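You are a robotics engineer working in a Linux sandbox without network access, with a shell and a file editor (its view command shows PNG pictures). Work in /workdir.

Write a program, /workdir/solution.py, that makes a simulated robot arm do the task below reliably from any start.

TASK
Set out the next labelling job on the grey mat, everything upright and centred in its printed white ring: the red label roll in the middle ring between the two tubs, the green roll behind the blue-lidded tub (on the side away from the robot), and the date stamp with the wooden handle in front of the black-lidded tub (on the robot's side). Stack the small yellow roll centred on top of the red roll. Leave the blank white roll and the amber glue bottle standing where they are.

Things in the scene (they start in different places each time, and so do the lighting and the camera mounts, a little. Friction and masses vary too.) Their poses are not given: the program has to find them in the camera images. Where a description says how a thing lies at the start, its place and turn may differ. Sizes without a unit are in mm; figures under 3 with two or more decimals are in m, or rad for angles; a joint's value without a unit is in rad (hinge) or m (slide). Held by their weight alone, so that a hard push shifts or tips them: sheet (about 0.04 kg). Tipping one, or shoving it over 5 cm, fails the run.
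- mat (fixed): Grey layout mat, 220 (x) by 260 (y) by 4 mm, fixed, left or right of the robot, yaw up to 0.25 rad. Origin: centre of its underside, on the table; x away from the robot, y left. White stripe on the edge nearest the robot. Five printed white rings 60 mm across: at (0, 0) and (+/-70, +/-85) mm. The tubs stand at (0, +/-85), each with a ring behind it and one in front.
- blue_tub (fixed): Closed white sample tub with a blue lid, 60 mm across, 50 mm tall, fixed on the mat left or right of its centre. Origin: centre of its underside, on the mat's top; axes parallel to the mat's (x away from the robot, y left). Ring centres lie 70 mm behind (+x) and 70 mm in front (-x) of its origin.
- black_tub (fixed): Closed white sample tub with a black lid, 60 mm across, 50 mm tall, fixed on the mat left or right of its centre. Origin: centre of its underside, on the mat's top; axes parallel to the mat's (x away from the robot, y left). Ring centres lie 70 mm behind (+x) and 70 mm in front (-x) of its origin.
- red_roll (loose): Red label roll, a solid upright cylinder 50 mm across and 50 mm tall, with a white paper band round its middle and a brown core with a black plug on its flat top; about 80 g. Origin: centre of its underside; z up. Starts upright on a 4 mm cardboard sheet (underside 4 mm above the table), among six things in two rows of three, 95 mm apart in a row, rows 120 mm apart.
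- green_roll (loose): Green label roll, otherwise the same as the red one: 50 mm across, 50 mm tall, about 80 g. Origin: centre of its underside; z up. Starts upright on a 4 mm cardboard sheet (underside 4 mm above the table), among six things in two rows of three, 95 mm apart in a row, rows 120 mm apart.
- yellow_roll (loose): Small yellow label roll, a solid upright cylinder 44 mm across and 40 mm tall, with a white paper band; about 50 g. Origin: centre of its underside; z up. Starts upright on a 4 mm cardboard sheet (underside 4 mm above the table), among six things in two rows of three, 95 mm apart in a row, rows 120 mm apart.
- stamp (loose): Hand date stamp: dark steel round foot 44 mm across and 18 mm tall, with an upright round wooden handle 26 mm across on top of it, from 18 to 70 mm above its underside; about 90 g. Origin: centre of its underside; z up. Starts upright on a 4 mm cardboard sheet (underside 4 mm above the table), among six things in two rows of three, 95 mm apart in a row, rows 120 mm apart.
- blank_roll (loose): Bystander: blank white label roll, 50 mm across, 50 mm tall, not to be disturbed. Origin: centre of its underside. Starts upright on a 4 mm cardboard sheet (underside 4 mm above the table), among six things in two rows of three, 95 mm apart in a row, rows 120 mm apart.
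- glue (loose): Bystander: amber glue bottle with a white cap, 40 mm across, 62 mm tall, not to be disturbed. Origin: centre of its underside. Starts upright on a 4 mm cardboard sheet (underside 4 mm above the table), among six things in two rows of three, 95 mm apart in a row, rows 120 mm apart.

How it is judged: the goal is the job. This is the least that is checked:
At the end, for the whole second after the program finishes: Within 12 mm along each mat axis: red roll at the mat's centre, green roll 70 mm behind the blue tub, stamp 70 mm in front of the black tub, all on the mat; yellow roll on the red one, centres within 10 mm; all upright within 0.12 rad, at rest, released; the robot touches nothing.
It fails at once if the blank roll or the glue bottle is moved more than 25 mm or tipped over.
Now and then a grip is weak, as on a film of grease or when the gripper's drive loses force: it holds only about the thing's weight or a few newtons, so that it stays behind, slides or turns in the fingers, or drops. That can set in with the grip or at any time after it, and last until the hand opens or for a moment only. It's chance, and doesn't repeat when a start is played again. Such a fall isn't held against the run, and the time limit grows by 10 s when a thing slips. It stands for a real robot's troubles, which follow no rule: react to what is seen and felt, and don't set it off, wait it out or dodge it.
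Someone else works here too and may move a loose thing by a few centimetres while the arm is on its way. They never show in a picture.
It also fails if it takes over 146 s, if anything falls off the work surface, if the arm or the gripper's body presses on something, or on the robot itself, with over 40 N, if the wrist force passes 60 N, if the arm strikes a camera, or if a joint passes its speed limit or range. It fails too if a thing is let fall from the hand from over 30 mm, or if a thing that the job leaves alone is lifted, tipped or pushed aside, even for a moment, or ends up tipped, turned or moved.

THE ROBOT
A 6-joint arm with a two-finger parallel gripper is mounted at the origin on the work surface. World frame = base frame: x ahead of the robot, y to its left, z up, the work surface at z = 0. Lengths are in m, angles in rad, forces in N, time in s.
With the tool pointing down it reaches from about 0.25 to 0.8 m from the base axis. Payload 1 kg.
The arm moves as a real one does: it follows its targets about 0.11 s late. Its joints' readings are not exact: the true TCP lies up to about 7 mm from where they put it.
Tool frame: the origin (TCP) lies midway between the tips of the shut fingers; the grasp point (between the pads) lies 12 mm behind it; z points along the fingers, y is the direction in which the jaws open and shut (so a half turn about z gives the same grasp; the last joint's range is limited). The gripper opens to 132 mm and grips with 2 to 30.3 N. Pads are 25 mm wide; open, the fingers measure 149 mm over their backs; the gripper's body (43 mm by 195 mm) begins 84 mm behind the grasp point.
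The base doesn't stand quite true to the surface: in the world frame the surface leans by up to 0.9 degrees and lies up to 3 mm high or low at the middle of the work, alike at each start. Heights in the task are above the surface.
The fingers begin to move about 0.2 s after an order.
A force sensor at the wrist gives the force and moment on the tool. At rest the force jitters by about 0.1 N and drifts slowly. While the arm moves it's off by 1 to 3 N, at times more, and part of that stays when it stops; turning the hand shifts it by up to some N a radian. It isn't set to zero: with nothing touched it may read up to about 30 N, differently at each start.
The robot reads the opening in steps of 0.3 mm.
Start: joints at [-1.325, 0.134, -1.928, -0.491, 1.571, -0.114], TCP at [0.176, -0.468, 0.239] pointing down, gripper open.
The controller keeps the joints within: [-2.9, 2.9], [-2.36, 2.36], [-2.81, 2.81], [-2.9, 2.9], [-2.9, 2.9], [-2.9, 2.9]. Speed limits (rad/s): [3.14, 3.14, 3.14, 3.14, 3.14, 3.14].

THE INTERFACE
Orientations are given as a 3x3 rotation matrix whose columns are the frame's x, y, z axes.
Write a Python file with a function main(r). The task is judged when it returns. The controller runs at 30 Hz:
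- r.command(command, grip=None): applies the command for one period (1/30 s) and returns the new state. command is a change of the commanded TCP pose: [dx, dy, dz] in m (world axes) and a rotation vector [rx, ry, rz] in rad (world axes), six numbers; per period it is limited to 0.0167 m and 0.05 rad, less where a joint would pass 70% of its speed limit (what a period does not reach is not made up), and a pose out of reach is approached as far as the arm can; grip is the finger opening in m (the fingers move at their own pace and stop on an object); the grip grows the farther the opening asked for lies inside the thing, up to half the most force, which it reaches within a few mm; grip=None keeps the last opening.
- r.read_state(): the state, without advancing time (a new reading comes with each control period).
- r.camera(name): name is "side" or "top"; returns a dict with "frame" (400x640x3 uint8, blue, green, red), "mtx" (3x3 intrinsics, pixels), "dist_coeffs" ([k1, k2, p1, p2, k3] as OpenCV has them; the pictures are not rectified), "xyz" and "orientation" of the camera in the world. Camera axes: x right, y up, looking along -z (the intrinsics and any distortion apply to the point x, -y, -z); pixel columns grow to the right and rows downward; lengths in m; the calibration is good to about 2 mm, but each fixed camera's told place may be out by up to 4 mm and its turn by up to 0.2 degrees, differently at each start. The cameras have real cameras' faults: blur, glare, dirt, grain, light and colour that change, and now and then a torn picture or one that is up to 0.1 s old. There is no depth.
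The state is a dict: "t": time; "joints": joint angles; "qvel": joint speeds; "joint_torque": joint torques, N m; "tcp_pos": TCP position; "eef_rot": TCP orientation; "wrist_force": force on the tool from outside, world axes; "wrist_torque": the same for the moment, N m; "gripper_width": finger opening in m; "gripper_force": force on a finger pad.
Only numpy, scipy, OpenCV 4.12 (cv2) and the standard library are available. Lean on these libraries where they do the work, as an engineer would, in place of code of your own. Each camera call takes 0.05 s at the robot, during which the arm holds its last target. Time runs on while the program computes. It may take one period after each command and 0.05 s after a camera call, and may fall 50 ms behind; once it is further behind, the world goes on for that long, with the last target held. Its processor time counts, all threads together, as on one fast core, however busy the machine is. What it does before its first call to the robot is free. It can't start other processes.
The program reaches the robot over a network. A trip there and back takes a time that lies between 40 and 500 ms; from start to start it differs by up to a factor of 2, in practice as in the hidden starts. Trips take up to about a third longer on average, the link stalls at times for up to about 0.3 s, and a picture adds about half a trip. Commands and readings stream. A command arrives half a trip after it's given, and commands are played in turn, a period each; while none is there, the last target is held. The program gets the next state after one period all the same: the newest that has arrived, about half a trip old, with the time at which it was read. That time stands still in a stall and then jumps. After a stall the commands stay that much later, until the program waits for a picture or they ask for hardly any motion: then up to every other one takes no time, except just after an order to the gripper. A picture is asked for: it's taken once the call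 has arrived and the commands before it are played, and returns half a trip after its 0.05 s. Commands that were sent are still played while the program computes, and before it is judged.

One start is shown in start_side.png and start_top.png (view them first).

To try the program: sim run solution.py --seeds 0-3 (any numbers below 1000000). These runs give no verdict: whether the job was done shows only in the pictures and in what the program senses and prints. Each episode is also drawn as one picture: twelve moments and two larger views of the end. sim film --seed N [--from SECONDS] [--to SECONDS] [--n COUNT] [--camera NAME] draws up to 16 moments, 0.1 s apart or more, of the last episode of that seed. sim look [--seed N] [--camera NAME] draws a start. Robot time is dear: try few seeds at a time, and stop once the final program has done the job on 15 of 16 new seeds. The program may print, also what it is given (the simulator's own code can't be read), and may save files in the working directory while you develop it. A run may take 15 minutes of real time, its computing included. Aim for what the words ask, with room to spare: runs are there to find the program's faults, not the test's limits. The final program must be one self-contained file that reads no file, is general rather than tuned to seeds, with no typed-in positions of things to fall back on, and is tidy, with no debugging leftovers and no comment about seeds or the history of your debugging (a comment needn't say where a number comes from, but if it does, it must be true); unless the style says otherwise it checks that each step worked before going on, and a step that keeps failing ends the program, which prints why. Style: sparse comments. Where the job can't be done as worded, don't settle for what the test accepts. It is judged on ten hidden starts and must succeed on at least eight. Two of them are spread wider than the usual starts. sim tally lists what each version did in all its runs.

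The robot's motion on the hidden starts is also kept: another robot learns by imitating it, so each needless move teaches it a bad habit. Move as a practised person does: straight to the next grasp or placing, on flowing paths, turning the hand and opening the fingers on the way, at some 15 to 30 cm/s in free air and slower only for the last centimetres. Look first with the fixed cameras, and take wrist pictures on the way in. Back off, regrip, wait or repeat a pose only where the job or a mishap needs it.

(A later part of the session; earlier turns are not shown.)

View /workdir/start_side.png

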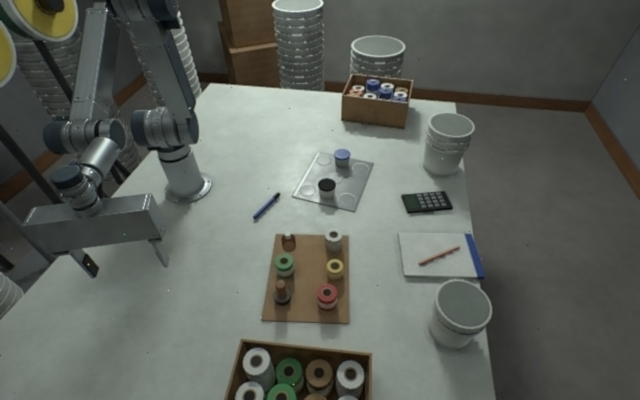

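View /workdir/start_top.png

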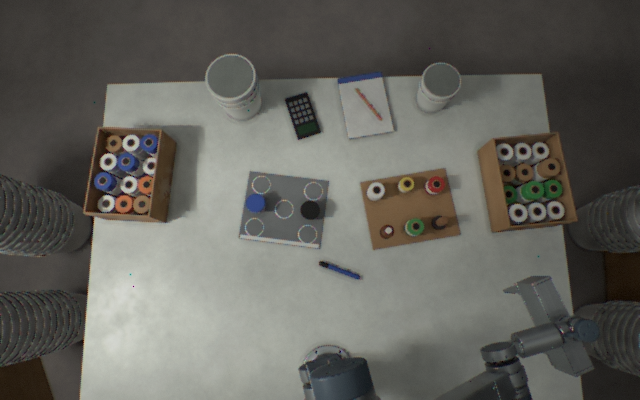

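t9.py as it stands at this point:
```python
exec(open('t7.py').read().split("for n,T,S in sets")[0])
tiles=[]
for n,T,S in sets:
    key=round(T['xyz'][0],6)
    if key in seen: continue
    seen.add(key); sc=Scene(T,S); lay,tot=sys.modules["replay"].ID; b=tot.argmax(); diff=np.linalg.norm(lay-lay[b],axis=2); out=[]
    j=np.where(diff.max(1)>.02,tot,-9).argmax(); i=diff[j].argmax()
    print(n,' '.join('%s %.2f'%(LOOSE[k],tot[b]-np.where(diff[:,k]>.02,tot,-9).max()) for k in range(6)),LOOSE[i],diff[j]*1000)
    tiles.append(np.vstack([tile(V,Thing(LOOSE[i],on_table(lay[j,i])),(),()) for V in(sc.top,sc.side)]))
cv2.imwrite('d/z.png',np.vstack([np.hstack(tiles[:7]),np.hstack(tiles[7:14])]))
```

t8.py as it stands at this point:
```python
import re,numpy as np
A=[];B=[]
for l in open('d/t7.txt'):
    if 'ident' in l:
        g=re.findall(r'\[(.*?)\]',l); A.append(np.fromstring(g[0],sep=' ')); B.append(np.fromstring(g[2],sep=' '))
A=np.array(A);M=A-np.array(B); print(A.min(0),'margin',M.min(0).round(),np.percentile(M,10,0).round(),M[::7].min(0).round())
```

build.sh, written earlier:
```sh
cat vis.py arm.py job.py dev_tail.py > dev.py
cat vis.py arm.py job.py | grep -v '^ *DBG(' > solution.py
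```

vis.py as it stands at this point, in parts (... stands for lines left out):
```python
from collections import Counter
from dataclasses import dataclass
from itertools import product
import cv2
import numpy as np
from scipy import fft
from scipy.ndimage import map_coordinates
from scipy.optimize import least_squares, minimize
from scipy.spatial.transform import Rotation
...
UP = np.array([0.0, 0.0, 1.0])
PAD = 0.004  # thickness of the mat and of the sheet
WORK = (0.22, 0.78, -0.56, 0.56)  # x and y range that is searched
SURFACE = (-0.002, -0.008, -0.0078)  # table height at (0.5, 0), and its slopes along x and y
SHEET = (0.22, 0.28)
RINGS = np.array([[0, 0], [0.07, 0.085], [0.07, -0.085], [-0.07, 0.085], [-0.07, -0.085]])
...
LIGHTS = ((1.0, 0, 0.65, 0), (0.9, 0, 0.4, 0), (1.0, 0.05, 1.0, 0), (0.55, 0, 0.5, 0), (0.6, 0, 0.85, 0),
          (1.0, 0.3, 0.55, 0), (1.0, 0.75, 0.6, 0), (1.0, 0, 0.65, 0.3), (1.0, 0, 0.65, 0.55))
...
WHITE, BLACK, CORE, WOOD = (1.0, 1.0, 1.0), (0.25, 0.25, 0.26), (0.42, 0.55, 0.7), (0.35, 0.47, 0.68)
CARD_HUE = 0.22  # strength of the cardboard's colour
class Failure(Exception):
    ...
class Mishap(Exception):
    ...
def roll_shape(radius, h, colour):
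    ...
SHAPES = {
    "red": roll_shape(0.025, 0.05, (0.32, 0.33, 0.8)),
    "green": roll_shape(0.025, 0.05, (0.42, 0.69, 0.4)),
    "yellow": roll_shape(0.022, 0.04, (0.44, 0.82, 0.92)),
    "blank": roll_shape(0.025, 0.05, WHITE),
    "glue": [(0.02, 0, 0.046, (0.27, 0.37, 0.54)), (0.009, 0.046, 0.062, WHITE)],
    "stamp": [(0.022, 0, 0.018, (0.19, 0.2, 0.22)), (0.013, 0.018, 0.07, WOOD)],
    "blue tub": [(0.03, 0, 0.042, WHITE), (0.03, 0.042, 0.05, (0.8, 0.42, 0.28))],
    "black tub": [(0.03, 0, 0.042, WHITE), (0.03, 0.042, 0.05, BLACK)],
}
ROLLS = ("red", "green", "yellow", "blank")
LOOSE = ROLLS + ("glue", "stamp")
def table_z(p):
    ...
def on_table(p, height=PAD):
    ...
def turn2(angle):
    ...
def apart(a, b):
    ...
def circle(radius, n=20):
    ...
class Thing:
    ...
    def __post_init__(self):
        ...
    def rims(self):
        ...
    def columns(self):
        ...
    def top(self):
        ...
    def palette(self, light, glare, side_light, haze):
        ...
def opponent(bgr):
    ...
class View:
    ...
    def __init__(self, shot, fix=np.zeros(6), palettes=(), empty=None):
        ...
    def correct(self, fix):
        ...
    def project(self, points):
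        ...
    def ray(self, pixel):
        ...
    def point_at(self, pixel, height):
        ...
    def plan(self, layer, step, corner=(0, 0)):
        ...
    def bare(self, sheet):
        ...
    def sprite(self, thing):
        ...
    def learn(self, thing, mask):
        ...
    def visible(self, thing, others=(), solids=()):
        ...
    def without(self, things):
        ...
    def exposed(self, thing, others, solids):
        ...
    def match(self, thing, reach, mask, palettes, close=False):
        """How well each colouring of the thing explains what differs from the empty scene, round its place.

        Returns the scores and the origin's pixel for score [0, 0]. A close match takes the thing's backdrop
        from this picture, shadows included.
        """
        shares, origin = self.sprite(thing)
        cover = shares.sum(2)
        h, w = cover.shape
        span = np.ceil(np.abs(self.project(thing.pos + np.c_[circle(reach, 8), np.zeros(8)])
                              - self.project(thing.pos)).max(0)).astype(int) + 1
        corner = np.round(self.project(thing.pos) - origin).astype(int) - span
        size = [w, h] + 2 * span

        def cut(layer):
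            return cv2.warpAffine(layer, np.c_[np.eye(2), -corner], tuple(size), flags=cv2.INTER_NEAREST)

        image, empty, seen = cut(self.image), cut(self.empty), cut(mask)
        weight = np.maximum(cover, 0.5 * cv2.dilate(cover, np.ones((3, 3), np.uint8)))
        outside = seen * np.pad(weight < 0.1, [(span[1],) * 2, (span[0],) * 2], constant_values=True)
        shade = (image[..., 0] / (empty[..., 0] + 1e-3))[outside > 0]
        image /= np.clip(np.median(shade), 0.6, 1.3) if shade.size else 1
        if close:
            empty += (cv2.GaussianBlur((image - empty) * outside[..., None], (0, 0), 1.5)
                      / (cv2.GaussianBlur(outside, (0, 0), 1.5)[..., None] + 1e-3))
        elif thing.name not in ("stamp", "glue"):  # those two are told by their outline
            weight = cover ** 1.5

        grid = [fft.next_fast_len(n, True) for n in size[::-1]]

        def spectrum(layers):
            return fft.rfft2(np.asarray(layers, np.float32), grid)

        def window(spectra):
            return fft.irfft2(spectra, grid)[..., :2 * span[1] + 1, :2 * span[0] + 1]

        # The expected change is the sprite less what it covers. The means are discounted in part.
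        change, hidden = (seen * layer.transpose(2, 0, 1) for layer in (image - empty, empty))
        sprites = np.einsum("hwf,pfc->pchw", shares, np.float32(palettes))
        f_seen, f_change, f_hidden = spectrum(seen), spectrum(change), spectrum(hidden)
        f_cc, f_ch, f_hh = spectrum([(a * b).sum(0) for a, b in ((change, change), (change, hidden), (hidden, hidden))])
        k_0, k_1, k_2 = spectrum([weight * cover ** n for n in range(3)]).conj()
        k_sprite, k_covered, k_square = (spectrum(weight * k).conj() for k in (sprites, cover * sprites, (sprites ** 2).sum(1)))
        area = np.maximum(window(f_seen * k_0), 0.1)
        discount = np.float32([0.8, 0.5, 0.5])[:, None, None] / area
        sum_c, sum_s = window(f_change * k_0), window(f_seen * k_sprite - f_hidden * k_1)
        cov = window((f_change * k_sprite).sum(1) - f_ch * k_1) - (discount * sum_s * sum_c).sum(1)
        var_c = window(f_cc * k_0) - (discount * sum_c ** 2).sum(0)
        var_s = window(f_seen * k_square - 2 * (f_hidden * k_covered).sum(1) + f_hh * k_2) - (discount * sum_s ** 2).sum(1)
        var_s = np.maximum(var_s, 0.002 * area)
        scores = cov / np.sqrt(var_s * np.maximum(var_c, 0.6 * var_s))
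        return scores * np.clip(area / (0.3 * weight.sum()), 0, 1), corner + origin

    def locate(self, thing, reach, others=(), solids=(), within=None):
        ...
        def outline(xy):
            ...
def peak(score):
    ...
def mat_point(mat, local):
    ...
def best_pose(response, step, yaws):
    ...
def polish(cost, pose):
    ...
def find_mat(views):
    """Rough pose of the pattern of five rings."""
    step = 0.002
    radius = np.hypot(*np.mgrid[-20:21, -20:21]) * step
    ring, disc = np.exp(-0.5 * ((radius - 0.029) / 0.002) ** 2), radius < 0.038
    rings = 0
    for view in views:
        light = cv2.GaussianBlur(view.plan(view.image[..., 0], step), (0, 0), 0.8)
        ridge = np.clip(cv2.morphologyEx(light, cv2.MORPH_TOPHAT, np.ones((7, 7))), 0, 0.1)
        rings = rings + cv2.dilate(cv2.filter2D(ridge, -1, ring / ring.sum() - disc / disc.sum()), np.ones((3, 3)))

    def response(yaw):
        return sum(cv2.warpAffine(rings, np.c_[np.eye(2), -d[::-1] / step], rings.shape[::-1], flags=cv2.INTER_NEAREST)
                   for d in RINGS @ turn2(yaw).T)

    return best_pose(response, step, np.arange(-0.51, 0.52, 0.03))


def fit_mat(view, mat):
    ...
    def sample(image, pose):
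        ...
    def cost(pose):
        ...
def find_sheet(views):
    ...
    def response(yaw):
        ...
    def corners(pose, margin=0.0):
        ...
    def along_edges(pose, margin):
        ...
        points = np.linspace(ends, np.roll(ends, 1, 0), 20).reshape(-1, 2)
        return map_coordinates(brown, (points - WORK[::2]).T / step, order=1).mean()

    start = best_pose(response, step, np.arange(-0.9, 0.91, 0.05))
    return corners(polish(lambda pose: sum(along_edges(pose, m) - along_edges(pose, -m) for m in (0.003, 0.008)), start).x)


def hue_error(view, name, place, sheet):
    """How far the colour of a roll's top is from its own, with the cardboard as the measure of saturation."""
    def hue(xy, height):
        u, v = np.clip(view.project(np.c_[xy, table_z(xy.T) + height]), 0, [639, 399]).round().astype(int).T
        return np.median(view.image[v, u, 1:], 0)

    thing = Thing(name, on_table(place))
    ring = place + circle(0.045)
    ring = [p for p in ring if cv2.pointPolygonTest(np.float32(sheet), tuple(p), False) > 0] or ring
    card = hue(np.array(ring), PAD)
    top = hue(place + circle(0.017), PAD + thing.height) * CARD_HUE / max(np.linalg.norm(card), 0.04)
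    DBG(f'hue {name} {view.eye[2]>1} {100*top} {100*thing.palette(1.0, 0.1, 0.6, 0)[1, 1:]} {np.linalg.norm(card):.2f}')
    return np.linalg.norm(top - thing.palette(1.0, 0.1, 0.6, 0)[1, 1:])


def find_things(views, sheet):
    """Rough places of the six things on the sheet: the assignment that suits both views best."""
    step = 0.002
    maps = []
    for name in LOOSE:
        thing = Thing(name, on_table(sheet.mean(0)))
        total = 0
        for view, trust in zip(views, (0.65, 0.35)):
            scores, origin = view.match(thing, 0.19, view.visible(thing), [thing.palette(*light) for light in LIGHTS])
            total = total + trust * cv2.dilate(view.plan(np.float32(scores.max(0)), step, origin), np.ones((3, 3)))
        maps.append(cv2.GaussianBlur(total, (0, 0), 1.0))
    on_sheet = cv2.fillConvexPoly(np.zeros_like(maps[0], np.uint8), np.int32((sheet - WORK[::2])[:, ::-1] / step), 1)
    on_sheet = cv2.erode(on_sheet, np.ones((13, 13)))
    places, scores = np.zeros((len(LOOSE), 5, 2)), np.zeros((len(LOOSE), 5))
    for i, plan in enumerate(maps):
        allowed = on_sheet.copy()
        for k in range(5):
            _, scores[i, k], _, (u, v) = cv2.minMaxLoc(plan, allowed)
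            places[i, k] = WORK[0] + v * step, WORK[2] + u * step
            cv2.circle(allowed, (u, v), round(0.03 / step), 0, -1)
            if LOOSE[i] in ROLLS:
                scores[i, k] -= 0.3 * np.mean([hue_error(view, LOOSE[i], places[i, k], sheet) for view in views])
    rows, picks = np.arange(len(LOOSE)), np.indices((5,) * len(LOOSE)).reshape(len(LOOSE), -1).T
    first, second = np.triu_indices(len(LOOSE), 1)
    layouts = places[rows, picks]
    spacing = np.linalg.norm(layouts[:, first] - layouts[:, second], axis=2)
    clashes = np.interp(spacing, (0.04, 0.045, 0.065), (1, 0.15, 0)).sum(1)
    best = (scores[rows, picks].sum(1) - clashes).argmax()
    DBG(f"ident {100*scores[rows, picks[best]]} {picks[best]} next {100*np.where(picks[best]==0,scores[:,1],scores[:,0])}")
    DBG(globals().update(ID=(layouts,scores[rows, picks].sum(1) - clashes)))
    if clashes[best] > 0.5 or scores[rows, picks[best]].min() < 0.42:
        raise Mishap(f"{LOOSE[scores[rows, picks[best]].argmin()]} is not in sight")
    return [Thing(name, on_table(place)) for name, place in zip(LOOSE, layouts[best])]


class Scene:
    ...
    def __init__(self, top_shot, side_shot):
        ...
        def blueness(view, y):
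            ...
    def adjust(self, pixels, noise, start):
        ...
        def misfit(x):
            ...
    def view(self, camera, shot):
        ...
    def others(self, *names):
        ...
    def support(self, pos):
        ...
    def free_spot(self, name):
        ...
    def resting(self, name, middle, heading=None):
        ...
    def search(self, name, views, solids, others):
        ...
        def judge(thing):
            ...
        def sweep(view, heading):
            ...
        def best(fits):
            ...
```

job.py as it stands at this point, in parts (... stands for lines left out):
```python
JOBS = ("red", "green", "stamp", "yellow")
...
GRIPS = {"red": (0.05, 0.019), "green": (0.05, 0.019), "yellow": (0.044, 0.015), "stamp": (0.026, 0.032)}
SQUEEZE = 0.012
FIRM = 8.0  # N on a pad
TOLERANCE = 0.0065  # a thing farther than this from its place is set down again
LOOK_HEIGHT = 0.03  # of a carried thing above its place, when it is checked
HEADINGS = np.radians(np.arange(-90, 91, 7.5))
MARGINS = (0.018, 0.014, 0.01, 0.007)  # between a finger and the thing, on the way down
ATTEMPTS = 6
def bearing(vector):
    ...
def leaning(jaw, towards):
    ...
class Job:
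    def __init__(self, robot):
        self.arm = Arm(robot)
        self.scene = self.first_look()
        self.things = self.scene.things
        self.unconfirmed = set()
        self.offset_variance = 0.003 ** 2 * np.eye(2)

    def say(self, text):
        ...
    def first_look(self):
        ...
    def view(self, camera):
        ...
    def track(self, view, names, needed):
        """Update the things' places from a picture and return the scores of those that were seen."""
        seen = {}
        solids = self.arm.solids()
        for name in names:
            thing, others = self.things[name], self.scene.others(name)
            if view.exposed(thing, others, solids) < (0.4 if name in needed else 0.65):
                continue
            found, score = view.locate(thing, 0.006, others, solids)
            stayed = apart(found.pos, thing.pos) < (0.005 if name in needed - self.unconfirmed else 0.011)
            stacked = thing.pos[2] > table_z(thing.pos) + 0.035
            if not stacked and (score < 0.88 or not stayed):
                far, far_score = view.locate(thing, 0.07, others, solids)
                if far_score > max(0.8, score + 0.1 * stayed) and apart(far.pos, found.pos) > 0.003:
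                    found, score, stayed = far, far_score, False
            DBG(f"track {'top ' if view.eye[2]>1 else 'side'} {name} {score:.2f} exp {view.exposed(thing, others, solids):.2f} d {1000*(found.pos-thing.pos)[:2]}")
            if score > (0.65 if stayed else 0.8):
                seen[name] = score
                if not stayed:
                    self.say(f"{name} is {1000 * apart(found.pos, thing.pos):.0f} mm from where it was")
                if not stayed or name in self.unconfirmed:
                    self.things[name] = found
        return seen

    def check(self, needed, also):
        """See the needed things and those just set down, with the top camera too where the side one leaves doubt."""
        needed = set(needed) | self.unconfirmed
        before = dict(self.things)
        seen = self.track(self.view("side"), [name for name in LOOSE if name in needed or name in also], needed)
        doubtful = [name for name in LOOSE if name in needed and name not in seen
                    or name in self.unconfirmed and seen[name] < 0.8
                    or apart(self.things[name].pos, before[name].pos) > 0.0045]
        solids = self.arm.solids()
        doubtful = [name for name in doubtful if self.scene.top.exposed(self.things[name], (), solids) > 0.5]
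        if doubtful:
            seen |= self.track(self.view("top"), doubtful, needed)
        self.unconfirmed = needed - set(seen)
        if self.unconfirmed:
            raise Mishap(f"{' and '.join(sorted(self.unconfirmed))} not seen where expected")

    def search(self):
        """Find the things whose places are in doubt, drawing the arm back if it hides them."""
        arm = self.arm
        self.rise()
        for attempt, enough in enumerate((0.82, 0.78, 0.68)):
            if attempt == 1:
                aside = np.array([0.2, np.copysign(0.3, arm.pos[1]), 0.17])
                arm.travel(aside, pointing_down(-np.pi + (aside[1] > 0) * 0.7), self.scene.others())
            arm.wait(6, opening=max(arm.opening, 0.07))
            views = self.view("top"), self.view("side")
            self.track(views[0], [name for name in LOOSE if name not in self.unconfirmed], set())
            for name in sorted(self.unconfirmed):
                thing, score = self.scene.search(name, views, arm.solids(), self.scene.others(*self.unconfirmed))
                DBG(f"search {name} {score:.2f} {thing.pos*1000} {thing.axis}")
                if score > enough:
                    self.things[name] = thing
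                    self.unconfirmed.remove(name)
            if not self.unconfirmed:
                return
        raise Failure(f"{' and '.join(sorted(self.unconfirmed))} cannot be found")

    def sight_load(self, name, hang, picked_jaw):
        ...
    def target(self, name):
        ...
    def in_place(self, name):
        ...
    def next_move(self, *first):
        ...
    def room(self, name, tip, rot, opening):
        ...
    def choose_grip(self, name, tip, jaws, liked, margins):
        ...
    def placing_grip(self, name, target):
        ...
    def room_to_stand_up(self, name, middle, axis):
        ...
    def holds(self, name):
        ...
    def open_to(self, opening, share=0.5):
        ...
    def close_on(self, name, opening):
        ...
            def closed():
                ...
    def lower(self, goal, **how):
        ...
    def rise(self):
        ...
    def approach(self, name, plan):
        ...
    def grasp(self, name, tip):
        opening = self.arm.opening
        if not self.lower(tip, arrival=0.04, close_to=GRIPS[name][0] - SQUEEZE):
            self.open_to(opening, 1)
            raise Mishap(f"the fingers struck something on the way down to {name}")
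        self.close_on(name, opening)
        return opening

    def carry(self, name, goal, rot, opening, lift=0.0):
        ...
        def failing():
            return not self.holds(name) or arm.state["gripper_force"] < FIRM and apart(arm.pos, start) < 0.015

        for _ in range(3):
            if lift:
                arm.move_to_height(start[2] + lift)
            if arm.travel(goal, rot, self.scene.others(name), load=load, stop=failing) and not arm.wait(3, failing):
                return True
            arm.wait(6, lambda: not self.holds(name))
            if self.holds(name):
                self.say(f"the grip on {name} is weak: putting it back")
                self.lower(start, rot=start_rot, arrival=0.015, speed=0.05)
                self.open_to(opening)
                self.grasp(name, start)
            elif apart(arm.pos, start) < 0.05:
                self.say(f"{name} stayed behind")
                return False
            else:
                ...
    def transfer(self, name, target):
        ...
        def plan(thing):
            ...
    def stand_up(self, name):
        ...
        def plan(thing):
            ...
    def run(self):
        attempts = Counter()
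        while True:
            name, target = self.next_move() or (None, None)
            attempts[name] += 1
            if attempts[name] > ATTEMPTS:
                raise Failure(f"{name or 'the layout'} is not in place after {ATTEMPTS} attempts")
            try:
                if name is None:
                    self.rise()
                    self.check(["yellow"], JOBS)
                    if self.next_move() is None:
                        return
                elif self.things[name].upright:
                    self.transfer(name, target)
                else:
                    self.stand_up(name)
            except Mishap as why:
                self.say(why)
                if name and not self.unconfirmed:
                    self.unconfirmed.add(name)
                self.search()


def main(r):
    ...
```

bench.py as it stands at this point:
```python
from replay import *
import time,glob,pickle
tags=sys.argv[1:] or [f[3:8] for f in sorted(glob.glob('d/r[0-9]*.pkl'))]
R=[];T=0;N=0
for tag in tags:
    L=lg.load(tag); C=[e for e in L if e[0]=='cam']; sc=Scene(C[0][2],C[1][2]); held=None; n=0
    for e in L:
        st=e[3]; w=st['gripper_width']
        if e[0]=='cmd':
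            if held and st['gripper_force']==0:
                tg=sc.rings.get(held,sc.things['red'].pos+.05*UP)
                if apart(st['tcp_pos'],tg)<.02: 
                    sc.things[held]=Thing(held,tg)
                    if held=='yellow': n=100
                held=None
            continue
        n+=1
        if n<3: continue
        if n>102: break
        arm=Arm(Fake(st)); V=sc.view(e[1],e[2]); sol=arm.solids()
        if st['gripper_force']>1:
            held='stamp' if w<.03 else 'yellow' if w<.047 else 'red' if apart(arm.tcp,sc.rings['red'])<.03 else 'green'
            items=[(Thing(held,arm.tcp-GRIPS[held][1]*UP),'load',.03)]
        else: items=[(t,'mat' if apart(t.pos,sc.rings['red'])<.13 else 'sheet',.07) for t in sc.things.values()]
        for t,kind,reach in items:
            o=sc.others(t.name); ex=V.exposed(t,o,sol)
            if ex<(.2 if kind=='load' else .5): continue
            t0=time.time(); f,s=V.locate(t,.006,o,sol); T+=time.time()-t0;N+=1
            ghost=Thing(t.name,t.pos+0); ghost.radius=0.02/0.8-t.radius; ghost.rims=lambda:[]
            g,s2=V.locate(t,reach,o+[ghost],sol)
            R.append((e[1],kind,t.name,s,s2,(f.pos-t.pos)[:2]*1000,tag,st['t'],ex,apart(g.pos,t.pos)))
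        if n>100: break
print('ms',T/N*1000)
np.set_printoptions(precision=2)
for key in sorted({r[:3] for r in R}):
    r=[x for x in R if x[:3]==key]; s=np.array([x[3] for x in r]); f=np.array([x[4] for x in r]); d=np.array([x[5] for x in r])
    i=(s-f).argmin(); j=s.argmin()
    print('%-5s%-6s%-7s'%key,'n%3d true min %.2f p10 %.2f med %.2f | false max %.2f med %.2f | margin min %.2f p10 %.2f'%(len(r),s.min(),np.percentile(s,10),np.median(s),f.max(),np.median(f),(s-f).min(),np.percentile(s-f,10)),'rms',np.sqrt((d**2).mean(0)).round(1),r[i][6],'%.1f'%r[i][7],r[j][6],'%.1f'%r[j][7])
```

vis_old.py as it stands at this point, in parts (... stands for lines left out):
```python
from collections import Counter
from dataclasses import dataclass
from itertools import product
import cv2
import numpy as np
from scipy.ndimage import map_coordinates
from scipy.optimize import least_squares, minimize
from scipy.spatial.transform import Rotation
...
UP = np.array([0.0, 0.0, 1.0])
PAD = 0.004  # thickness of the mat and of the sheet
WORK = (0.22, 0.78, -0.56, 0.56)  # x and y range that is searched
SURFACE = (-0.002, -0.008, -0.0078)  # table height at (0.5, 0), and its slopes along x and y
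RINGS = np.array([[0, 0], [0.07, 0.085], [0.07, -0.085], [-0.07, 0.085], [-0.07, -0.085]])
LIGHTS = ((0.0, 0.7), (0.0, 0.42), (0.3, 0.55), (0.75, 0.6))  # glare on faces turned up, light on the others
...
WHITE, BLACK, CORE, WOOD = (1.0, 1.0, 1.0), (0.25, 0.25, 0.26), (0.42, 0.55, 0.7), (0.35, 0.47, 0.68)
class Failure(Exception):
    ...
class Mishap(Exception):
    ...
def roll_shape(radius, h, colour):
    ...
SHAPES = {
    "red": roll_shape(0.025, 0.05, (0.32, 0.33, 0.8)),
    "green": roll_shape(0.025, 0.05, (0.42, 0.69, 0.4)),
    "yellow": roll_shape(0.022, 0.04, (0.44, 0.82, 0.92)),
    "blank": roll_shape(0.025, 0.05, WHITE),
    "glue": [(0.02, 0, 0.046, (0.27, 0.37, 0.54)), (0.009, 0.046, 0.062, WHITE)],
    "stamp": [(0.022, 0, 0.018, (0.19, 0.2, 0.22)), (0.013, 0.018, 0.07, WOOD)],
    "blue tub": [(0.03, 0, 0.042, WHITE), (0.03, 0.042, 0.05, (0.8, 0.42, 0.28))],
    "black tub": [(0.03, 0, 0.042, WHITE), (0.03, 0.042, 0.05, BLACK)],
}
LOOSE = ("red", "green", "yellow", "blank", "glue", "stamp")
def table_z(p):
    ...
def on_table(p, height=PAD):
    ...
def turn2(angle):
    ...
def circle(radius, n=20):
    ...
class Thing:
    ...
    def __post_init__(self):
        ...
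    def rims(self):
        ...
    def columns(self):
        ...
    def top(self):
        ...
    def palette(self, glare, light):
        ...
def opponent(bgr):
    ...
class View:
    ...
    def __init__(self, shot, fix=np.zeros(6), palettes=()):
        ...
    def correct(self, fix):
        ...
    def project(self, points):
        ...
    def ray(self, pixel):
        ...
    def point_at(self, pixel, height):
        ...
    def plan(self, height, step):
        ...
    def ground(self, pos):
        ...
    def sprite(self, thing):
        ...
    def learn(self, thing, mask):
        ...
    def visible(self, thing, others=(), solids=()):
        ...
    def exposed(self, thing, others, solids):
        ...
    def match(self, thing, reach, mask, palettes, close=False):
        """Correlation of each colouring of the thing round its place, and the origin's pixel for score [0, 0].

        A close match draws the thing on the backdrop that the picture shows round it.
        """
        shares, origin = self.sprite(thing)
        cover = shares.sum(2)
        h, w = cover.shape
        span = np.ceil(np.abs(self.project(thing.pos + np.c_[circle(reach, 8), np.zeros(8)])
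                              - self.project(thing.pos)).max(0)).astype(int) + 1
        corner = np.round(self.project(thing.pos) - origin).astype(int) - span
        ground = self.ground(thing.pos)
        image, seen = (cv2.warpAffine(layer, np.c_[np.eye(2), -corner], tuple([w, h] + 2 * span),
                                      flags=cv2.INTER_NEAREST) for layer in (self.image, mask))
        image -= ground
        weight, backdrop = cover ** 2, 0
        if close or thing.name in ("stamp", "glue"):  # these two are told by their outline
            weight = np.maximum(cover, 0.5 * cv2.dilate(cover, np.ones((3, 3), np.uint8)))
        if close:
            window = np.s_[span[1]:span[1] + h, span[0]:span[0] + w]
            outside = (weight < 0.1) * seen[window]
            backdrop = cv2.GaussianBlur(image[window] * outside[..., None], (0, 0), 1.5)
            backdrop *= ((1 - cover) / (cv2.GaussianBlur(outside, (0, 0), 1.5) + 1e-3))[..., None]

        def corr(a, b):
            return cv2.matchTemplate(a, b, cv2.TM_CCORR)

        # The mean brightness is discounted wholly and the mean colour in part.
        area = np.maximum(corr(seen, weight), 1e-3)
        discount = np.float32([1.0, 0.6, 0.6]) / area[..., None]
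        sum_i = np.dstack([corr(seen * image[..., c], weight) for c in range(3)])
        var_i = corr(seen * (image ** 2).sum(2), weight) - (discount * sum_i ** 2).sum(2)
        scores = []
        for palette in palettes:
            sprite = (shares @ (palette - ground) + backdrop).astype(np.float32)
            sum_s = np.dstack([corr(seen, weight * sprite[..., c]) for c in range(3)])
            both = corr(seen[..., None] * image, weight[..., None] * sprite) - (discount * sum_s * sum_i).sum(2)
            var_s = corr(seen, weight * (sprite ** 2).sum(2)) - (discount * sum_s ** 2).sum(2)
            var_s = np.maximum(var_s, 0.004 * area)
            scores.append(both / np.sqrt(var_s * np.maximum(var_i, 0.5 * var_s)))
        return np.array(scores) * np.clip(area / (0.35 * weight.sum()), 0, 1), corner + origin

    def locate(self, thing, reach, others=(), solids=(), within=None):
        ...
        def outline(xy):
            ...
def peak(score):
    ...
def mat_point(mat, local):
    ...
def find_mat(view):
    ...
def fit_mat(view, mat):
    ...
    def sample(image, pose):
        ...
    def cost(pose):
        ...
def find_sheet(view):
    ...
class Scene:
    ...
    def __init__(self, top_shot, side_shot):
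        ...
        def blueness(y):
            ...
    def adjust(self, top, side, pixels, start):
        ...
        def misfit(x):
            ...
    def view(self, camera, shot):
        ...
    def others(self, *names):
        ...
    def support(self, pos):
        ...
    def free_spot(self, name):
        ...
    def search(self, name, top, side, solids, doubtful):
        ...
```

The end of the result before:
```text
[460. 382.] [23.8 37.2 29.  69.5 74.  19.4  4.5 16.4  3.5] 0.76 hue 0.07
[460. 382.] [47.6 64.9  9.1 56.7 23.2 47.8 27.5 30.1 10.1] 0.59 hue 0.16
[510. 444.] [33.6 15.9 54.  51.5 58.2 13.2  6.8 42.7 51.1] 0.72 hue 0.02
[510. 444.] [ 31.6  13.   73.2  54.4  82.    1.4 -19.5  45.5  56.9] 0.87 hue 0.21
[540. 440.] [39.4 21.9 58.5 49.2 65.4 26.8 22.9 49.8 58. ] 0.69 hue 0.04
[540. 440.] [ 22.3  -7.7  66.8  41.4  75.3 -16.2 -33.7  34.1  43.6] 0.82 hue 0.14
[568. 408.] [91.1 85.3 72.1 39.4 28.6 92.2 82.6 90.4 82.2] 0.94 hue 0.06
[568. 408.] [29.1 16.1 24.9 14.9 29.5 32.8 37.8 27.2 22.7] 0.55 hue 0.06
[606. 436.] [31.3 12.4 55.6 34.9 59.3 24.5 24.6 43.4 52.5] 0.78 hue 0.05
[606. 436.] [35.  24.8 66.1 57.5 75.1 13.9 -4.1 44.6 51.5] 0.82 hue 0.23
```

```bash
cd /workdir; python3 - <<'E'
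s=open('vis.py').read()
a=s.index("def hue_error("); b=s.index("def find_things(")
s=s[:a]+'''def roll_doubt(view, name, place, sheet):
    """How unlike the roll's top a place looks, in hue and in having a plug; the cardboard sets the contrast."""
    def colours(xy, height):
        u, v = np.clip(view.project(np.c_[xy, table_z(xy.T) + height]), 0, [639, 399]).round().astype(int).T
        return view.image[v, u]

    thing = Thing(name, on_table(place))
    around = place + circle(0.045)
    around = np.array([p for p in around if cv2.pointPolygonTest(np.float32(sheet), tuple(p), False) > 0] or around)
    gain = CARD_HUE / max(np.linalg.norm(np.median(colours(around, PAD), 0)[1:]), 0.04)
    rim, plug = (gain * colours(place + circle(radius), PAD + thing.height) for radius in (0.017, 0.003))
    hue_error = np.linalg.norm((np.median(rim, 0) - thing.palette(1.0, 0.1, 0.6, 0)[1])[1:])
    plug_contrast = np.percentile(np.linalg.norm(rim - plug.mean(0), axis=1), 25)
    return 0.3 * hue_error + max(0.2 - plug_contrast, 0)


'''+s[b:]
s=s.replace("scores[i, k] -= 0.3 * np.mean([hue_error(view, LOOSE[i], places[i, k], sheet) for view in views])","scores[i, k] -= np.dot(trusts, [roll_doubt(view, LOOSE[i], places[i, k], sheet) for view in views])")
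s=s.replace("zip(views, (0.65, 0.35))","zip(views, trusts)").replace("    step = 0.002\n    maps = []","    step, trusts = 0.002, (0.65, 0.35)\n    maps = []")
s=s.replace("            scores, origin = view.match(thing, 0.19, view.visible(thing), [thing.palette(*light) for light in LIGHTS])","            scores, origin = view.match(thing, 0.19, view.visible(thing), palettes)").replace("        total = 0\n","        palettes = [thing.palette(*light) for light in LIGHTS if light[0] > 0.8]\n        total = 0\n").replace(".min() < 0.42",".min() < 0.35")
open('vis.py','w').write(s)
s=open('job.py').read()
s=s.replace("""            stayed = apart(found.pos, thing.pos) < (0.005 if name in needed - self.unconfirmed else 0.011)
""","""            stayed = apart(found.pos, thing.pos) < (0.007 if name in needed - self.unconfirmed else 0.011)
""")
s=s.replace("            if score > (0.65 if stayed else 0.8):","            if score > (0.8 if not stayed else 0.65 if apart(found.pos, thing.pos) > 0.003 else 0.5):")
s=s.replace("""        self.unconfirmed = needed - set(seen)
""","""        self.unconfirmed = needed - set(seen) - self.just_found
""").replace("        self.unconfirmed = set()\n","        self.unconfirmed = set()\n        self.just_found = set()\n")
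s=s.replace("                    self.unconfirmed.remove(name)\n","                    self.unconfirmed.remove(name)\n                    self.just_found.add(name)\n")
s=s.replace("        opening = self.arm.opening\n        if not self.lower(tip","        opening = self.arm.opening\n        self.just_found.clear()\n        if not self.lower(tip")
s=s.replace("""                self.say(f"{name} stayed behind")
""","""                self.say(f"{name} stayed behind")
                self.unconfirmed.add(name)
""")
s=s.replace("""                if name and not self.unconfirmed:""","""                if name and not self.unconfirmed:""")
open('job.py','w').write(s)
E
python3 t9.py;  V=1 python3 t7.py > d/t7.txt; grep -v "^   \." d/t7.txt | grep -E '!|sight'; python3 t8.py; python3 bench.py $(ls d/r[0-9]*.pkl | cut -c4-8 | grep -v 98853) | cut -c1-125
```

```text
p0 red 0.49 green 0.41 yellow 0.39 blank 0.43 glue 0.55 stamp 0.35 stamp [  0.    0.    0.    0.    0.  231.7]
p1 red 1.11 green 0.36 yellow 0.65 blank 0.58 glue 0.71 stamp 0.60 green [ 0.  32.3  0.   0.   0.   0. ]
p2 red 0.64 green 0.47 yellow 0.75 blank 0.58 glue 0.57 stamp 0.22 stamp [ 0.   0.   0.   0.   0.  30.5]
p3 red 0.52 green 0.52 yellow 0.56 blank 0.64 glue 0.95 stamp 0.88 green [ 0.  32.6  0.   0.   0.   0. ]
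p4 red 0.63 green 1.24 yellow 0.58 blank 0.54 glue 0.74 stamp 0.74 blank [ 0.   0.   0.  32.6  0.   0. ]
p5 red 0.36 green 0.43 yellow 0.35 blank 0.30 glue 0.65 stamp 0.51 blank [ 0.  0.  0. 41.  0.  0.]
p6 red 0.60 green 0.72 yellow 1.03 blank 0.55 glue 0.68 stamp 0.68 blank [ 0.   0.   0.  32.8  0.   0. ]
p7 red 1.16 green 0.71 yellow 0.62 blank 0.53 glue 0.88 stamp 0.15 stamp [ 0.   0.   0.   0.   0.  30.5]
p8 red 0.54 green 0.80 yellow 0.46 blank 0.45 glue 0.82 stamp 0.38 stamp [ 0.   0.   0.   0.   0.  30.1]
p9 red 0.51 green 0.46 yellow 0.41 blank 0.61 glue 0.54 stamp 0.16 stamp [ 0.   0.   0.   0.   0.  31.3]
24248 red 0.61 green 0.33 yellow 0.51 blank 0.34 glue 0.57 stamp 0.18 stamp [ 0.   0.   0.   0.   0.  30.3]
61352 red 0.58 green 0.39 yellow 0.46 blank 0.48 glue 0.85 stamp 0.27 stamp [ 0.   0.   0.   0.   0.  30.3]
84885 red 1.34 green 0.52 yellow 0.65 blank 0.62 glue 0.64 stamp 0.39 stamp [ 0.  0.  0.  0.  0. 96.]
98853 red 0.61 green 0.48 yellow 0.62 blank 0.46 glue 0.69 stamp 0.80 blank [ 0.   0.   0.  36.1  0.   0. ]
[46.1 60.5 36.5 51.4 59.4 48.1] margin [12. 15.  2. 21. -0. -2.] [29. 23. 12. 27. 11. 11.] [28. 21.  9. 29. 12. 10.]
ms 6.407546119455911
side load  green   n 13 true min 0.64 p10 0.78 med 0.91 | false max 0.87 med 0.71 | margin min 0.07 p10 0.09 rms [2.5 2.5] 78
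side load  red     n 13 true min 0.81 p10 0.90 med 0.93 | false max 0.86 med 0.74 | margin min 0.07 p10 0.08 rms [1.1 1.8] 17
side load  stamp   n 13 true min 0.89 p10 0.90 med 0.94 | false max 0.90 med 0.78 | margin min 0.00 p10 0.11 rms [1.7 3.7] 00
side load  yellow  n 13 true min 0.86 p10 0.88 med 0.92 | false max 0.87 med 0.76 | margin min 0.06 p10 0.07 rms [2.3 1.7] 57
side mat   green   n 35 true min 0.83 p10 0.84 med 0.91 | false max 0.87 med 0.72 | margin min 0.04 p10 0.10 rms [2.  2.5] 61
side mat   red     n 35 true min 0.85 p10 0.89 med 0.93 | false max 0.76 med 0.68 | margin min 0.13 p10 0.17 rms [1.7 1.4] 35
side mat   stamp   n 24 true min 0.85 p10 0.88 med 0.91 | false max 0.88 med 0.72 | margin min 0.02 p10 0.09 rms [2.7 2.9] 28
side mat   yellow  n 13 true min 0.81 p10 0.84 med 0.93 | false max 0.82 med 0.72 | margin min 0.02 p10 0.06 rms [3.1 1.7] 97
side sheet blank   n 54 true min 0.76 p10 0.87 med 0.95 | false max 0.82 med 0.65 | margin min 0.05 p10 0.18 rms [0.3 0.6] 61
side sheet glue    n 60 true min 0.77 p10 0.87 med 0.93 | false max 0.91 med 0.59 | margin min 0.05 p10 0.08 rms [0.7 1.3] 28
side sheet green   n 25 true min 0.81 p10 0.82 med 0.94 | false max 0.77 med 0.63 | margin min 0.07 p10 0.19 rms [0.7 1. ] 00
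side sheet red     n 17 true min 0.84 p10 0.86 med 0.94 | false max 0.83 med 0.56 | margin min 0.13 p10 0.23 rms [1.3 0.8] 97
side sheet stamp   n 40 true min 0.84 p10 0.89 med 0.93 | false max 0.89 med 0.75 | margin min 0.05 p10 0.09 rms [1.  1.5] 00
side sheet yellow  n 51 true min 0.66 p10 0.81 med 0.95 | false max 0.86 med 0.63 | margin min -0.08 p10 0.14 rms [0.4 0.5] 6
top  mat   green   n 15 true min 0.87 p10 0.88 med 0.91 | false max 0.72 med 0.59 | margin min 0.18 p10 0.19 rms [2.3 2. ] 84
top  mat   red     n 20 true min 0.92 p10 0.93 med 0.95 | false max 0.66 med 0.57 | margin min 0.28 p10 0.29 rms [1.4 1.3] 09
top  mat   stamp   n  6 true min 0.87 p10 0.87 med 0.89 | false max 0.60 med 0.54 | margin min 0.30 p10 0.30 rms [2.5 2.2] 57
top  sheet blank   n 11 true min 0.92 p10 0.93 med 0.97 | false max 0.74 med 0.56 | margin min 0.24 p10 0.26 rms [0.4 0.2] 09
top  sheet glue    n 15 true min 0.80 p10 0.91 med 0.95 | false max 0.76 med 0.47 | margin min 0.04 p10 0.22 rms [0.4 0.3] 09
top  sheet green   n  1 true min 0.94 p10 0.94 med 0.94 | false max 0.62 med 0.62 | margin min 0.33 p10 0.33 rms [0.2 0.2] 78
top  sheet red     n  1 true min 0.94 p10 0.94 med 0.94 | false max 0.38 med 0.38 | margin min 0.57 p10 0.57 rms [0.7 1.2] 78
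top  sheet stamp   n  5 true min 0.89 p10 0.90 med 0.93 | false max 0.75 med 0.65 | margin min 0.14 p10 0.17 rms [0.4 0.5] 09
top  sheet yellow  n  9 true min 0.74 p10 0.88 med 0.96 | false max 0.68 med 0.54 | margin min 0.11 p10 0.26 rms [0.4 0.3] 17
```

```bash
cd /workdir; sed -i "s/R.append((e\[1\],kind,t.name,s,s2,/if s2>.8 and s2>s-.075 and apart(g.pos,t.pos)>.026: TL.append(np.vstack([tile(V,f,o,sol),cv2.putText(tile(V,g,o,sol),'%s %.2f %.2f %.0f'%(t.name,s,s2,1000*apart(g.pos,t.pos)),(2,14),0,.45,(255,255,0))]))\n            &/; s/^R=\[\];/TL=[];&/" bench.py; echo "print(len(TL));TL=(TL+[TL[0]*0]*16)[:16];cv2.imwrite('d/z.png',np.vstack([np.hstack(TL[:8]),np.hstack(TL[8:])]))" >> bench.py;  python3 bench.py $(ls d/r[0-9]*.pkl | cut -c4-8 | grep -v 98853) | tail -1
```

View /workdir/d/z.png

```text
10
```

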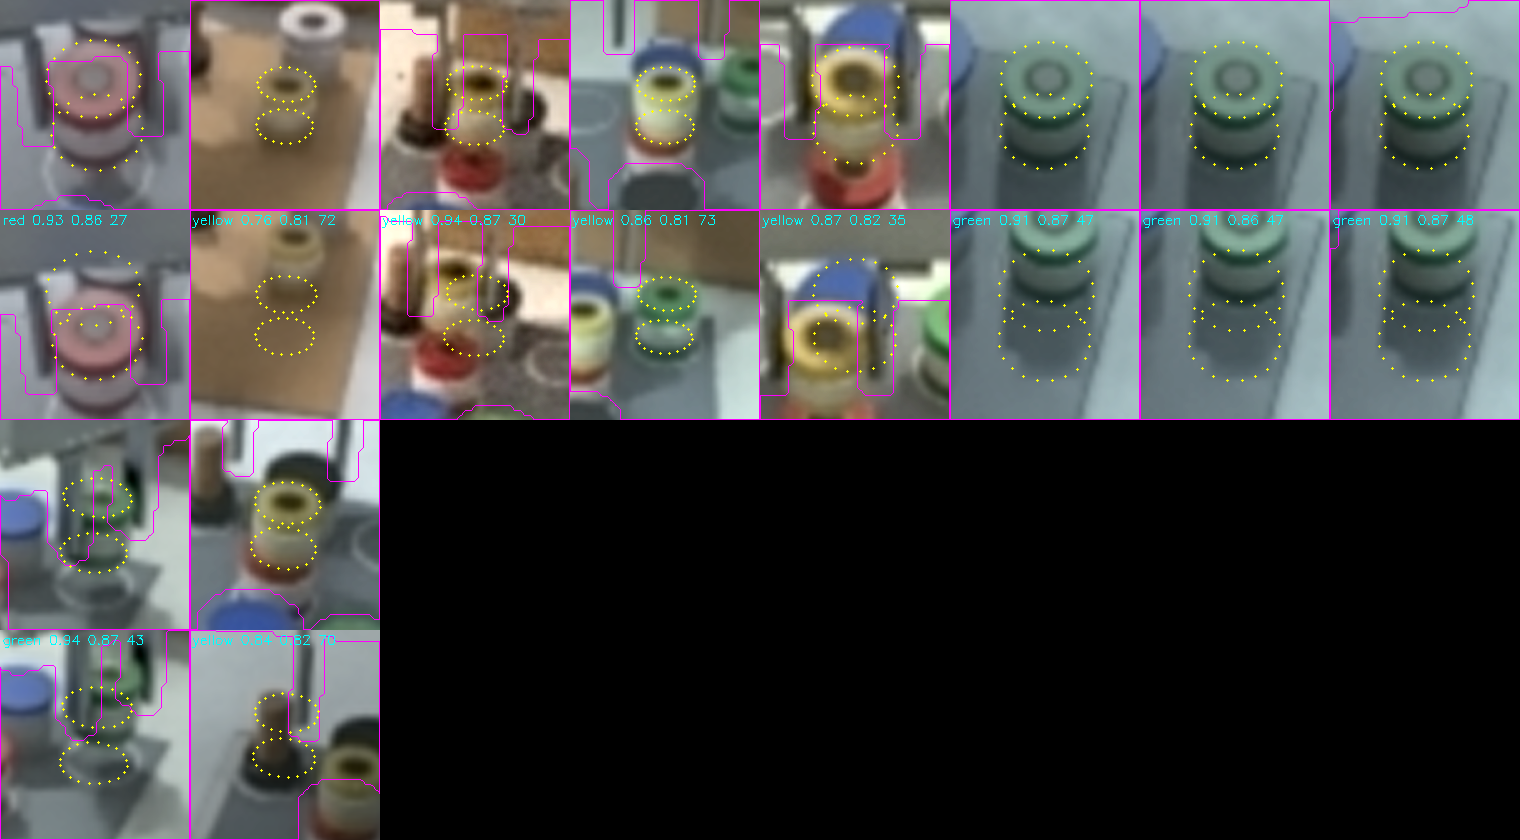

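```bash
cd /workdir; cp vis.py visA.py; TAGS=$(ls d/r[0-9]*.pkl | cut -c4-8 | grep -v 98853); for d in "0.93, 0.5, 0.5" "1.0, 0.6, 0.6"; do sed "s/\[0.8, 0.5, 0.5\]/[$d]/" visA.py > vis.py; echo $d; python3 bench.py $TAGS | cut -c1-122 | grep -E "^side|^[0-9]"; python3 t9.py | awk '{print $3,$5,$7,$9,$11,$13}' | python3 -c "import numpy as np,sys; print(np.loadtxt(sys.stdin).min(0))"; done
```

```text
0.93, 0.5, 0.5
side load  green   n 13 true min 0.64 p10 0.79 med 0.85 | false max 0.84 med 0.65 | margin min 0.07 p10 0.11 rms [2.4 2.3]
side load  red     n 13 true min 0.82 p10 0.91 med 0.93 | false max 0.86 med 0.74 | margin min 0.07 p10 0.08 rms [1.1 1.8]
side load  stamp   n 13 true min 0.83 p10 0.87 med 0.91 | false max 0.88 med 0.74 | margin min -0.01 p10 0.11 rms [1.7 3.3
side load  yellow  n 13 true min 0.86 p10 0.87 med 0.92 | false max 0.88 med 0.76 | margin min 0.06 p10 0.07 rms [2.2 1.6]
side mat   green   n 35 true min 0.83 p10 0.85 med 0.90 | false max 0.80 med 0.67 | margin min 0.08 p10 0.13 rms [2.  2.5]
side mat   red     n 35 true min 0.85 p10 0.90 med 0.93 | false max 0.77 med 0.68 | margin min 0.14 p10 0.20 rms [1.6 1.3]
side mat   stamp   n 24 true min 0.83 p10 0.85 med 0.88 | false max 0.84 med 0.65 | margin min 0.03 p10 0.13 rms [2.7 2.7]
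side mat   yellow  n 13 true min 0.81 p10 0.85 med 0.93 | false max 0.80 med 0.70 | margin min 0.06 p10 0.09 rms [3.2 1.7]
side sheet blank   n 54 true min 0.74 p10 0.89 med 0.96 | false max 0.81 med 0.66 | margin min 0.04 p10 0.18 rms [0.2 0.7]
side sheet glue    n 60 true min 0.70 p10 0.86 med 0.92 | false max 0.86 med 0.57 | margin min 0.07 p10 0.08 rms [0.7 1.4]
side sheet green   n 25 true min 0.79 p10 0.84 med 0.93 | false max 0.75 med 0.63 | margin min 0.15 p10 0.21 rms [0.7 1. ]
side sheet red     n 17 true min 0.85 p10 0.86 med 0.93 | false max 0.76 med 0.55 | margin min 0.13 p10 0.25 rms [1.3 0.8]
side sheet stamp   n 40 true min 0.79 p10 0.87 med 0.91 | false max 0.84 med 0.70 | margin min 0.10 p10 0.11 rms [1.1 1.5]
side sheet yellow  n 51 true min 0.71 p10 0.81 med 0.95 | false max 0.87 med 0.60 | margin min 0.05 p10 0.18 rms [0.4 0.6]
5
[0.34 0.37 0.31 0.23 0.56 0.19]
1.0, 0.6, 0.6
side load  green   n 13 true min 0.62 p10 0.77 med 0.85 | false max 0.85 med 0.57 | margin min 0.01 p10 0.05 rms [2.4 2.3]
side load  red     n 13 true min 0.81 p10 0.90 med 0.93 | false max 0.86 med 0.73 | margin min 0.08 p10 0.09 rms [1.1 1.8]
side load  stamp   n 13 true min 0.78 p10 0.83 med 0.89 | false max 0.86 med 0.73 | margin min -0.03 p10 0.10 rms [1.8 2.9
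side load  yellow  n 13 true min 0.86 p10 0.87 med 0.91 | false max 0.89 med 0.77 | margin min 0.05 p10 0.07 rms [2.1 1.7]
side mat   green   n 35 true min 0.83 p10 0.85 med 0.90 | false max 0.79 med 0.63 | margin min 0.09 p10 0.19 rms [2.  2.5]
side mat   red     n 35 true min 0.83 p10 0.90 med 0.93 | false max 0.75 med 0.66 | margin min 0.17 p10 0.20 rms [1.7 1.3]
side mat   stamp   n 24 true min 0.80 p10 0.82 med 0.85 | false max 0.81 med 0.61 | margin min 0.03 p10 0.13 rms [2.7 2.8]
side mat   yellow  n 13 true min 0.82 p10 0.84 med 0.93 | false max 0.80 med 0.70 | margin min 0.04 p10 0.12 rms [3.1 1.8]
side sheet blank   n 54 true min 0.72 p10 0.89 med 0.96 | false max 0.81 med 0.68 | margin min 0.04 p10 0.17 rms [0.2 0.7]
side sheet glue    n 60 true min 0.72 p10 0.86 med 0.91 | false max 0.84 med 0.57 | margin min 0.06 p10 0.08 rms [0.6 1.2]
side sheet green   n 25 true min 0.77 p10 0.86 med 0.93 | false max 0.74 med 0.62 | margin min 0.18 p10 0.22 rms [0.6 0.9]
side sheet red     n 17 true min 0.84 p10 0.85 med 0.93 | false max 0.73 med 0.55 | margin min 0.14 p10 0.26 rms [1.3 0.7]
side sheet stamp   n 40 true min 0.77 p10 0.85 med 0.89 | false max 0.81 med 0.67 | margin min 0.09 p10 0.12 rms [1.1 1.5]
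side sheet yellow  n 51 true min 0.73 p10 0.80 med 0.95 | false max 0.88 med 0.64 | margin min 0.02 p10 0.15 rms [0.5 0.6]
4
[0.32 0.36 0.28 0.19 0.54 0.22]
```

```bash
cd /workdir; sed "s/\[0.8, 0.5, 0.5\]/[0.95, 0.55, 0.55]/" visA.py > vis.py; rm visA.py
python3 - <<'E'
s=open('job.py').read()
s=s.replace("""                if far_score > max(0.8, score + 0.1 * stayed) and apart""","""                if far_score > max(0.78, score + 0.1 * stayed) and apart""").replace("if score > (0.8 if not stayed","if score > (0.78 if not stayed")
open('job.py','w').write(s)
E
cat > tip_tail.py <<'E'

_run=Job.run
def run(self):
    arm=self.arm; name,side,yaw,spot=CASE(self)
    spot=np.array(spot if spot else self.things[name].pos[:2])
    t=self.things[name]; along=GRIPS[name][1]+.012
    jaw=bearing(t.pos)-np.pi; ax=side*np.r_[turn2(bearing(t.pos))[:,1],0]
    rot0=leaning(jaw,-ax)
    op=self.grasp(name,self.approach(name,lambda t:(t.pos+(along)*UP+rot0.apply([0,0,.012]),rot0,GRIPS[name][0]+.024)))
    Y=Rotation.from_euler('z',yaw); rot=Y*leaning(jaw,ax); goal=self.scene.resting(name,spot,bearing(Y.apply(ax)))
    tip=goal.pos+(rot*arm.rot.inv()).apply(arm.pos-t.pos)
    assert self.carry(name,tip+.03*UP,rot,op,.03)
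    self.lower(tip-.001*UP,arrival=.01,speed=.04); self.open_to(op,.9); arm.move_to_height(.14)
    print('TEST laid',name,goal.pos*1000,goal.axis)
    arm.travel(arm.pos+[0,.06,0],pointing_down(-np.pi),self.scene.others())
    self.unconfirmed.add(name); self.search()
    for n,d in zip(JOBS,([.02,.022],[-.03,0],[0,-.03],[.01,.028])):
        if n!=name:
            p=on_table(self.things[n].pos[:2]+d)
            if min(apart(p,o.pos) for o in self.scene.others(n))>.06: self.things[n]=Thing(n,p); print('TEST belief shifted',n)
    _run(self)
Job.run=run
E
sh build.sh; (cat dev.py tip_tail.py; echo "CASE=lambda j:('red',1,0.0,(0.5,-0.07))") > tip.py; sim run tip.py --seeds 2 > d/o3.txt;  grep -vE "\. grip|track side (blank|glue)| hue | res |None$" d/o3.txt
```

```text
seed 2: ran (68.12 s, 5.78 s of it while the program computed)
  peaks (forces smoothed over 0.04 s; joint_speed as a share of its limit): {'wrist_N': 26.64, 'joint_speed': 0.44}
  printed:
    log 25275
          . ident [75.2 87.1 83.4 86.8 87.7 85.8] [0 0 0 0 0 0] next [40.2 56.9 60.3 37.9 59.3 62.3]
          . track side yellow 0.98 exp 0.94 d [ 0.1 -0.1]
          . track side stamp 0.87 exp 0.89 d [-1.5  3.1]
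          . track top  red 0.90 exp 0.83 d [-0.  -0.2]
    TEST laid red [489.5 -92.7  23.5] [0.4 0.9 0. ]
          . track top  green 0.91 exp 1.00 d [-0.5 -0.4]
          . track top  yellow 0.95 exp 1.00 d [-0.3 -0.2]
          . track top  blank 0.93 exp 1.00 d [ 0.4 -0.5]
          . track top  glue 0.93 exp 1.00 d [-0.1 -0.2]
          . track top  stamp 0.85 exp 1.00 d [-1.  -0.3]
          . search red 0.79 [497.9 -89.5  23.5] [0.3 1.  0. ]
          . track top  green 0.97 exp 1.00 d [-0.3 -0.1]
          . track top  yellow 0.95 exp 1.00 d [-0.3  0. ]
          . track top  blank 0.95 exp 1.00 d [ 0.5 -0.5]
          . track top  glue 0.94 exp 1.00 d [-0.3  0.1]
          . track top  stamp 0.90 exp 1.00 d [-0.7  1.2]
          . search red 0.89 [495.2 -87.4  23.5] [0.4 0.9 0. ]
    TEST belief shifted green
    TEST belief shifted stamp
    TEST belief shifted yellow
          . track side red 0.85 exp 0.97 d [ 1.1 -0.7]
     25.0 s  red stood up
          . track top  green 0.87 exp 1.00 d [29.3 -0.3]
     26.3 s  green is 29 mm from where it was
          . track top  glue 0.92 exp 1.00 d [-0.2 -0.3]
          . search red 0.86 [509.6 -61.1  -1.6] [0. 0. 1.]
          . track side red 0.95 exp 1.00 d [ 0. -0.]
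     31.0 s  the grip on red is weak: putting it back
          . load red 0.91 exp 0.84 at [446.4 300.6] jaw -170 err [ 3.  -2.3]
          . used [ 2.4 -0.1] offset [1.9 0.3 0. ]
     37.8 s  red set down
          . track side red 0.93 exp 0.78 d [2.4 1.3]
          . track side green 0.95 exp 1.00 d [-0.1  0.3]
          . track side stamp 0.88 exp 1.00 d [-1.7 32.8]
     41.3 s  stamp is 33 mm from where it was
          . track top  stamp 0.86 exp 1.00 d [ 1.1 -1.7]
          . load green 0.84 exp 0.49 at [501.  205.2] jaw -135 err [-1.1  0.6]
          . used [-0.5 -0.2] offset [ 1.8 -0.1  0. ]
     47.0 s  green set down
          . track side green 0.88 exp 1.00 d [2.6 5.6]
          . track side stamp 0.88 exp 1.00 d [0.  0.3]
          . track top  green 0.92 exp 1.00 d [ 0.5 -0.6]
          . load stamp 0.94 exp 0.44 at [393.4 398.1] jaw -138 err [1.6 2.8]
          . used [1.  0.7] offset [2.  0.7 0. ]
     56.0 s  stamp set down
          . track side yellow 0.98 exp 1.00 d [-10.2 -28.2]
     59.6 s  yellow is 30 mm from where it was
          . track side stamp 0.89 exp 0.97 d [ 2.9 -4.2]
          . track top  stamp 0.82 exp 1.00 d [-2.5  7. ]
          . track side yellow 0.97 exp 1.00 d [-0.  0.]
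          . load yellow 0.96 exp 0.74 at [447.8 302.9] jaw -170 err [ 1.5 -0.4]
          . used [1.1 0.1] offset [2.6 0.5 0. ]
     65.8 s  yellow set down
          . track side green 0.87 exp 1.00 d [-0.6  0.8]
          . track side yellow 0.92 exp 1.00 d [0.8 0.4]
     66.8 s  done; off centre as seen: red 2.8 mm, green 5.9 mm, stamp 2.9 mm, yellow 0.9 mm
seed 2 drawn, picture: /workdir/pics/film_32_2.png
1 run
```

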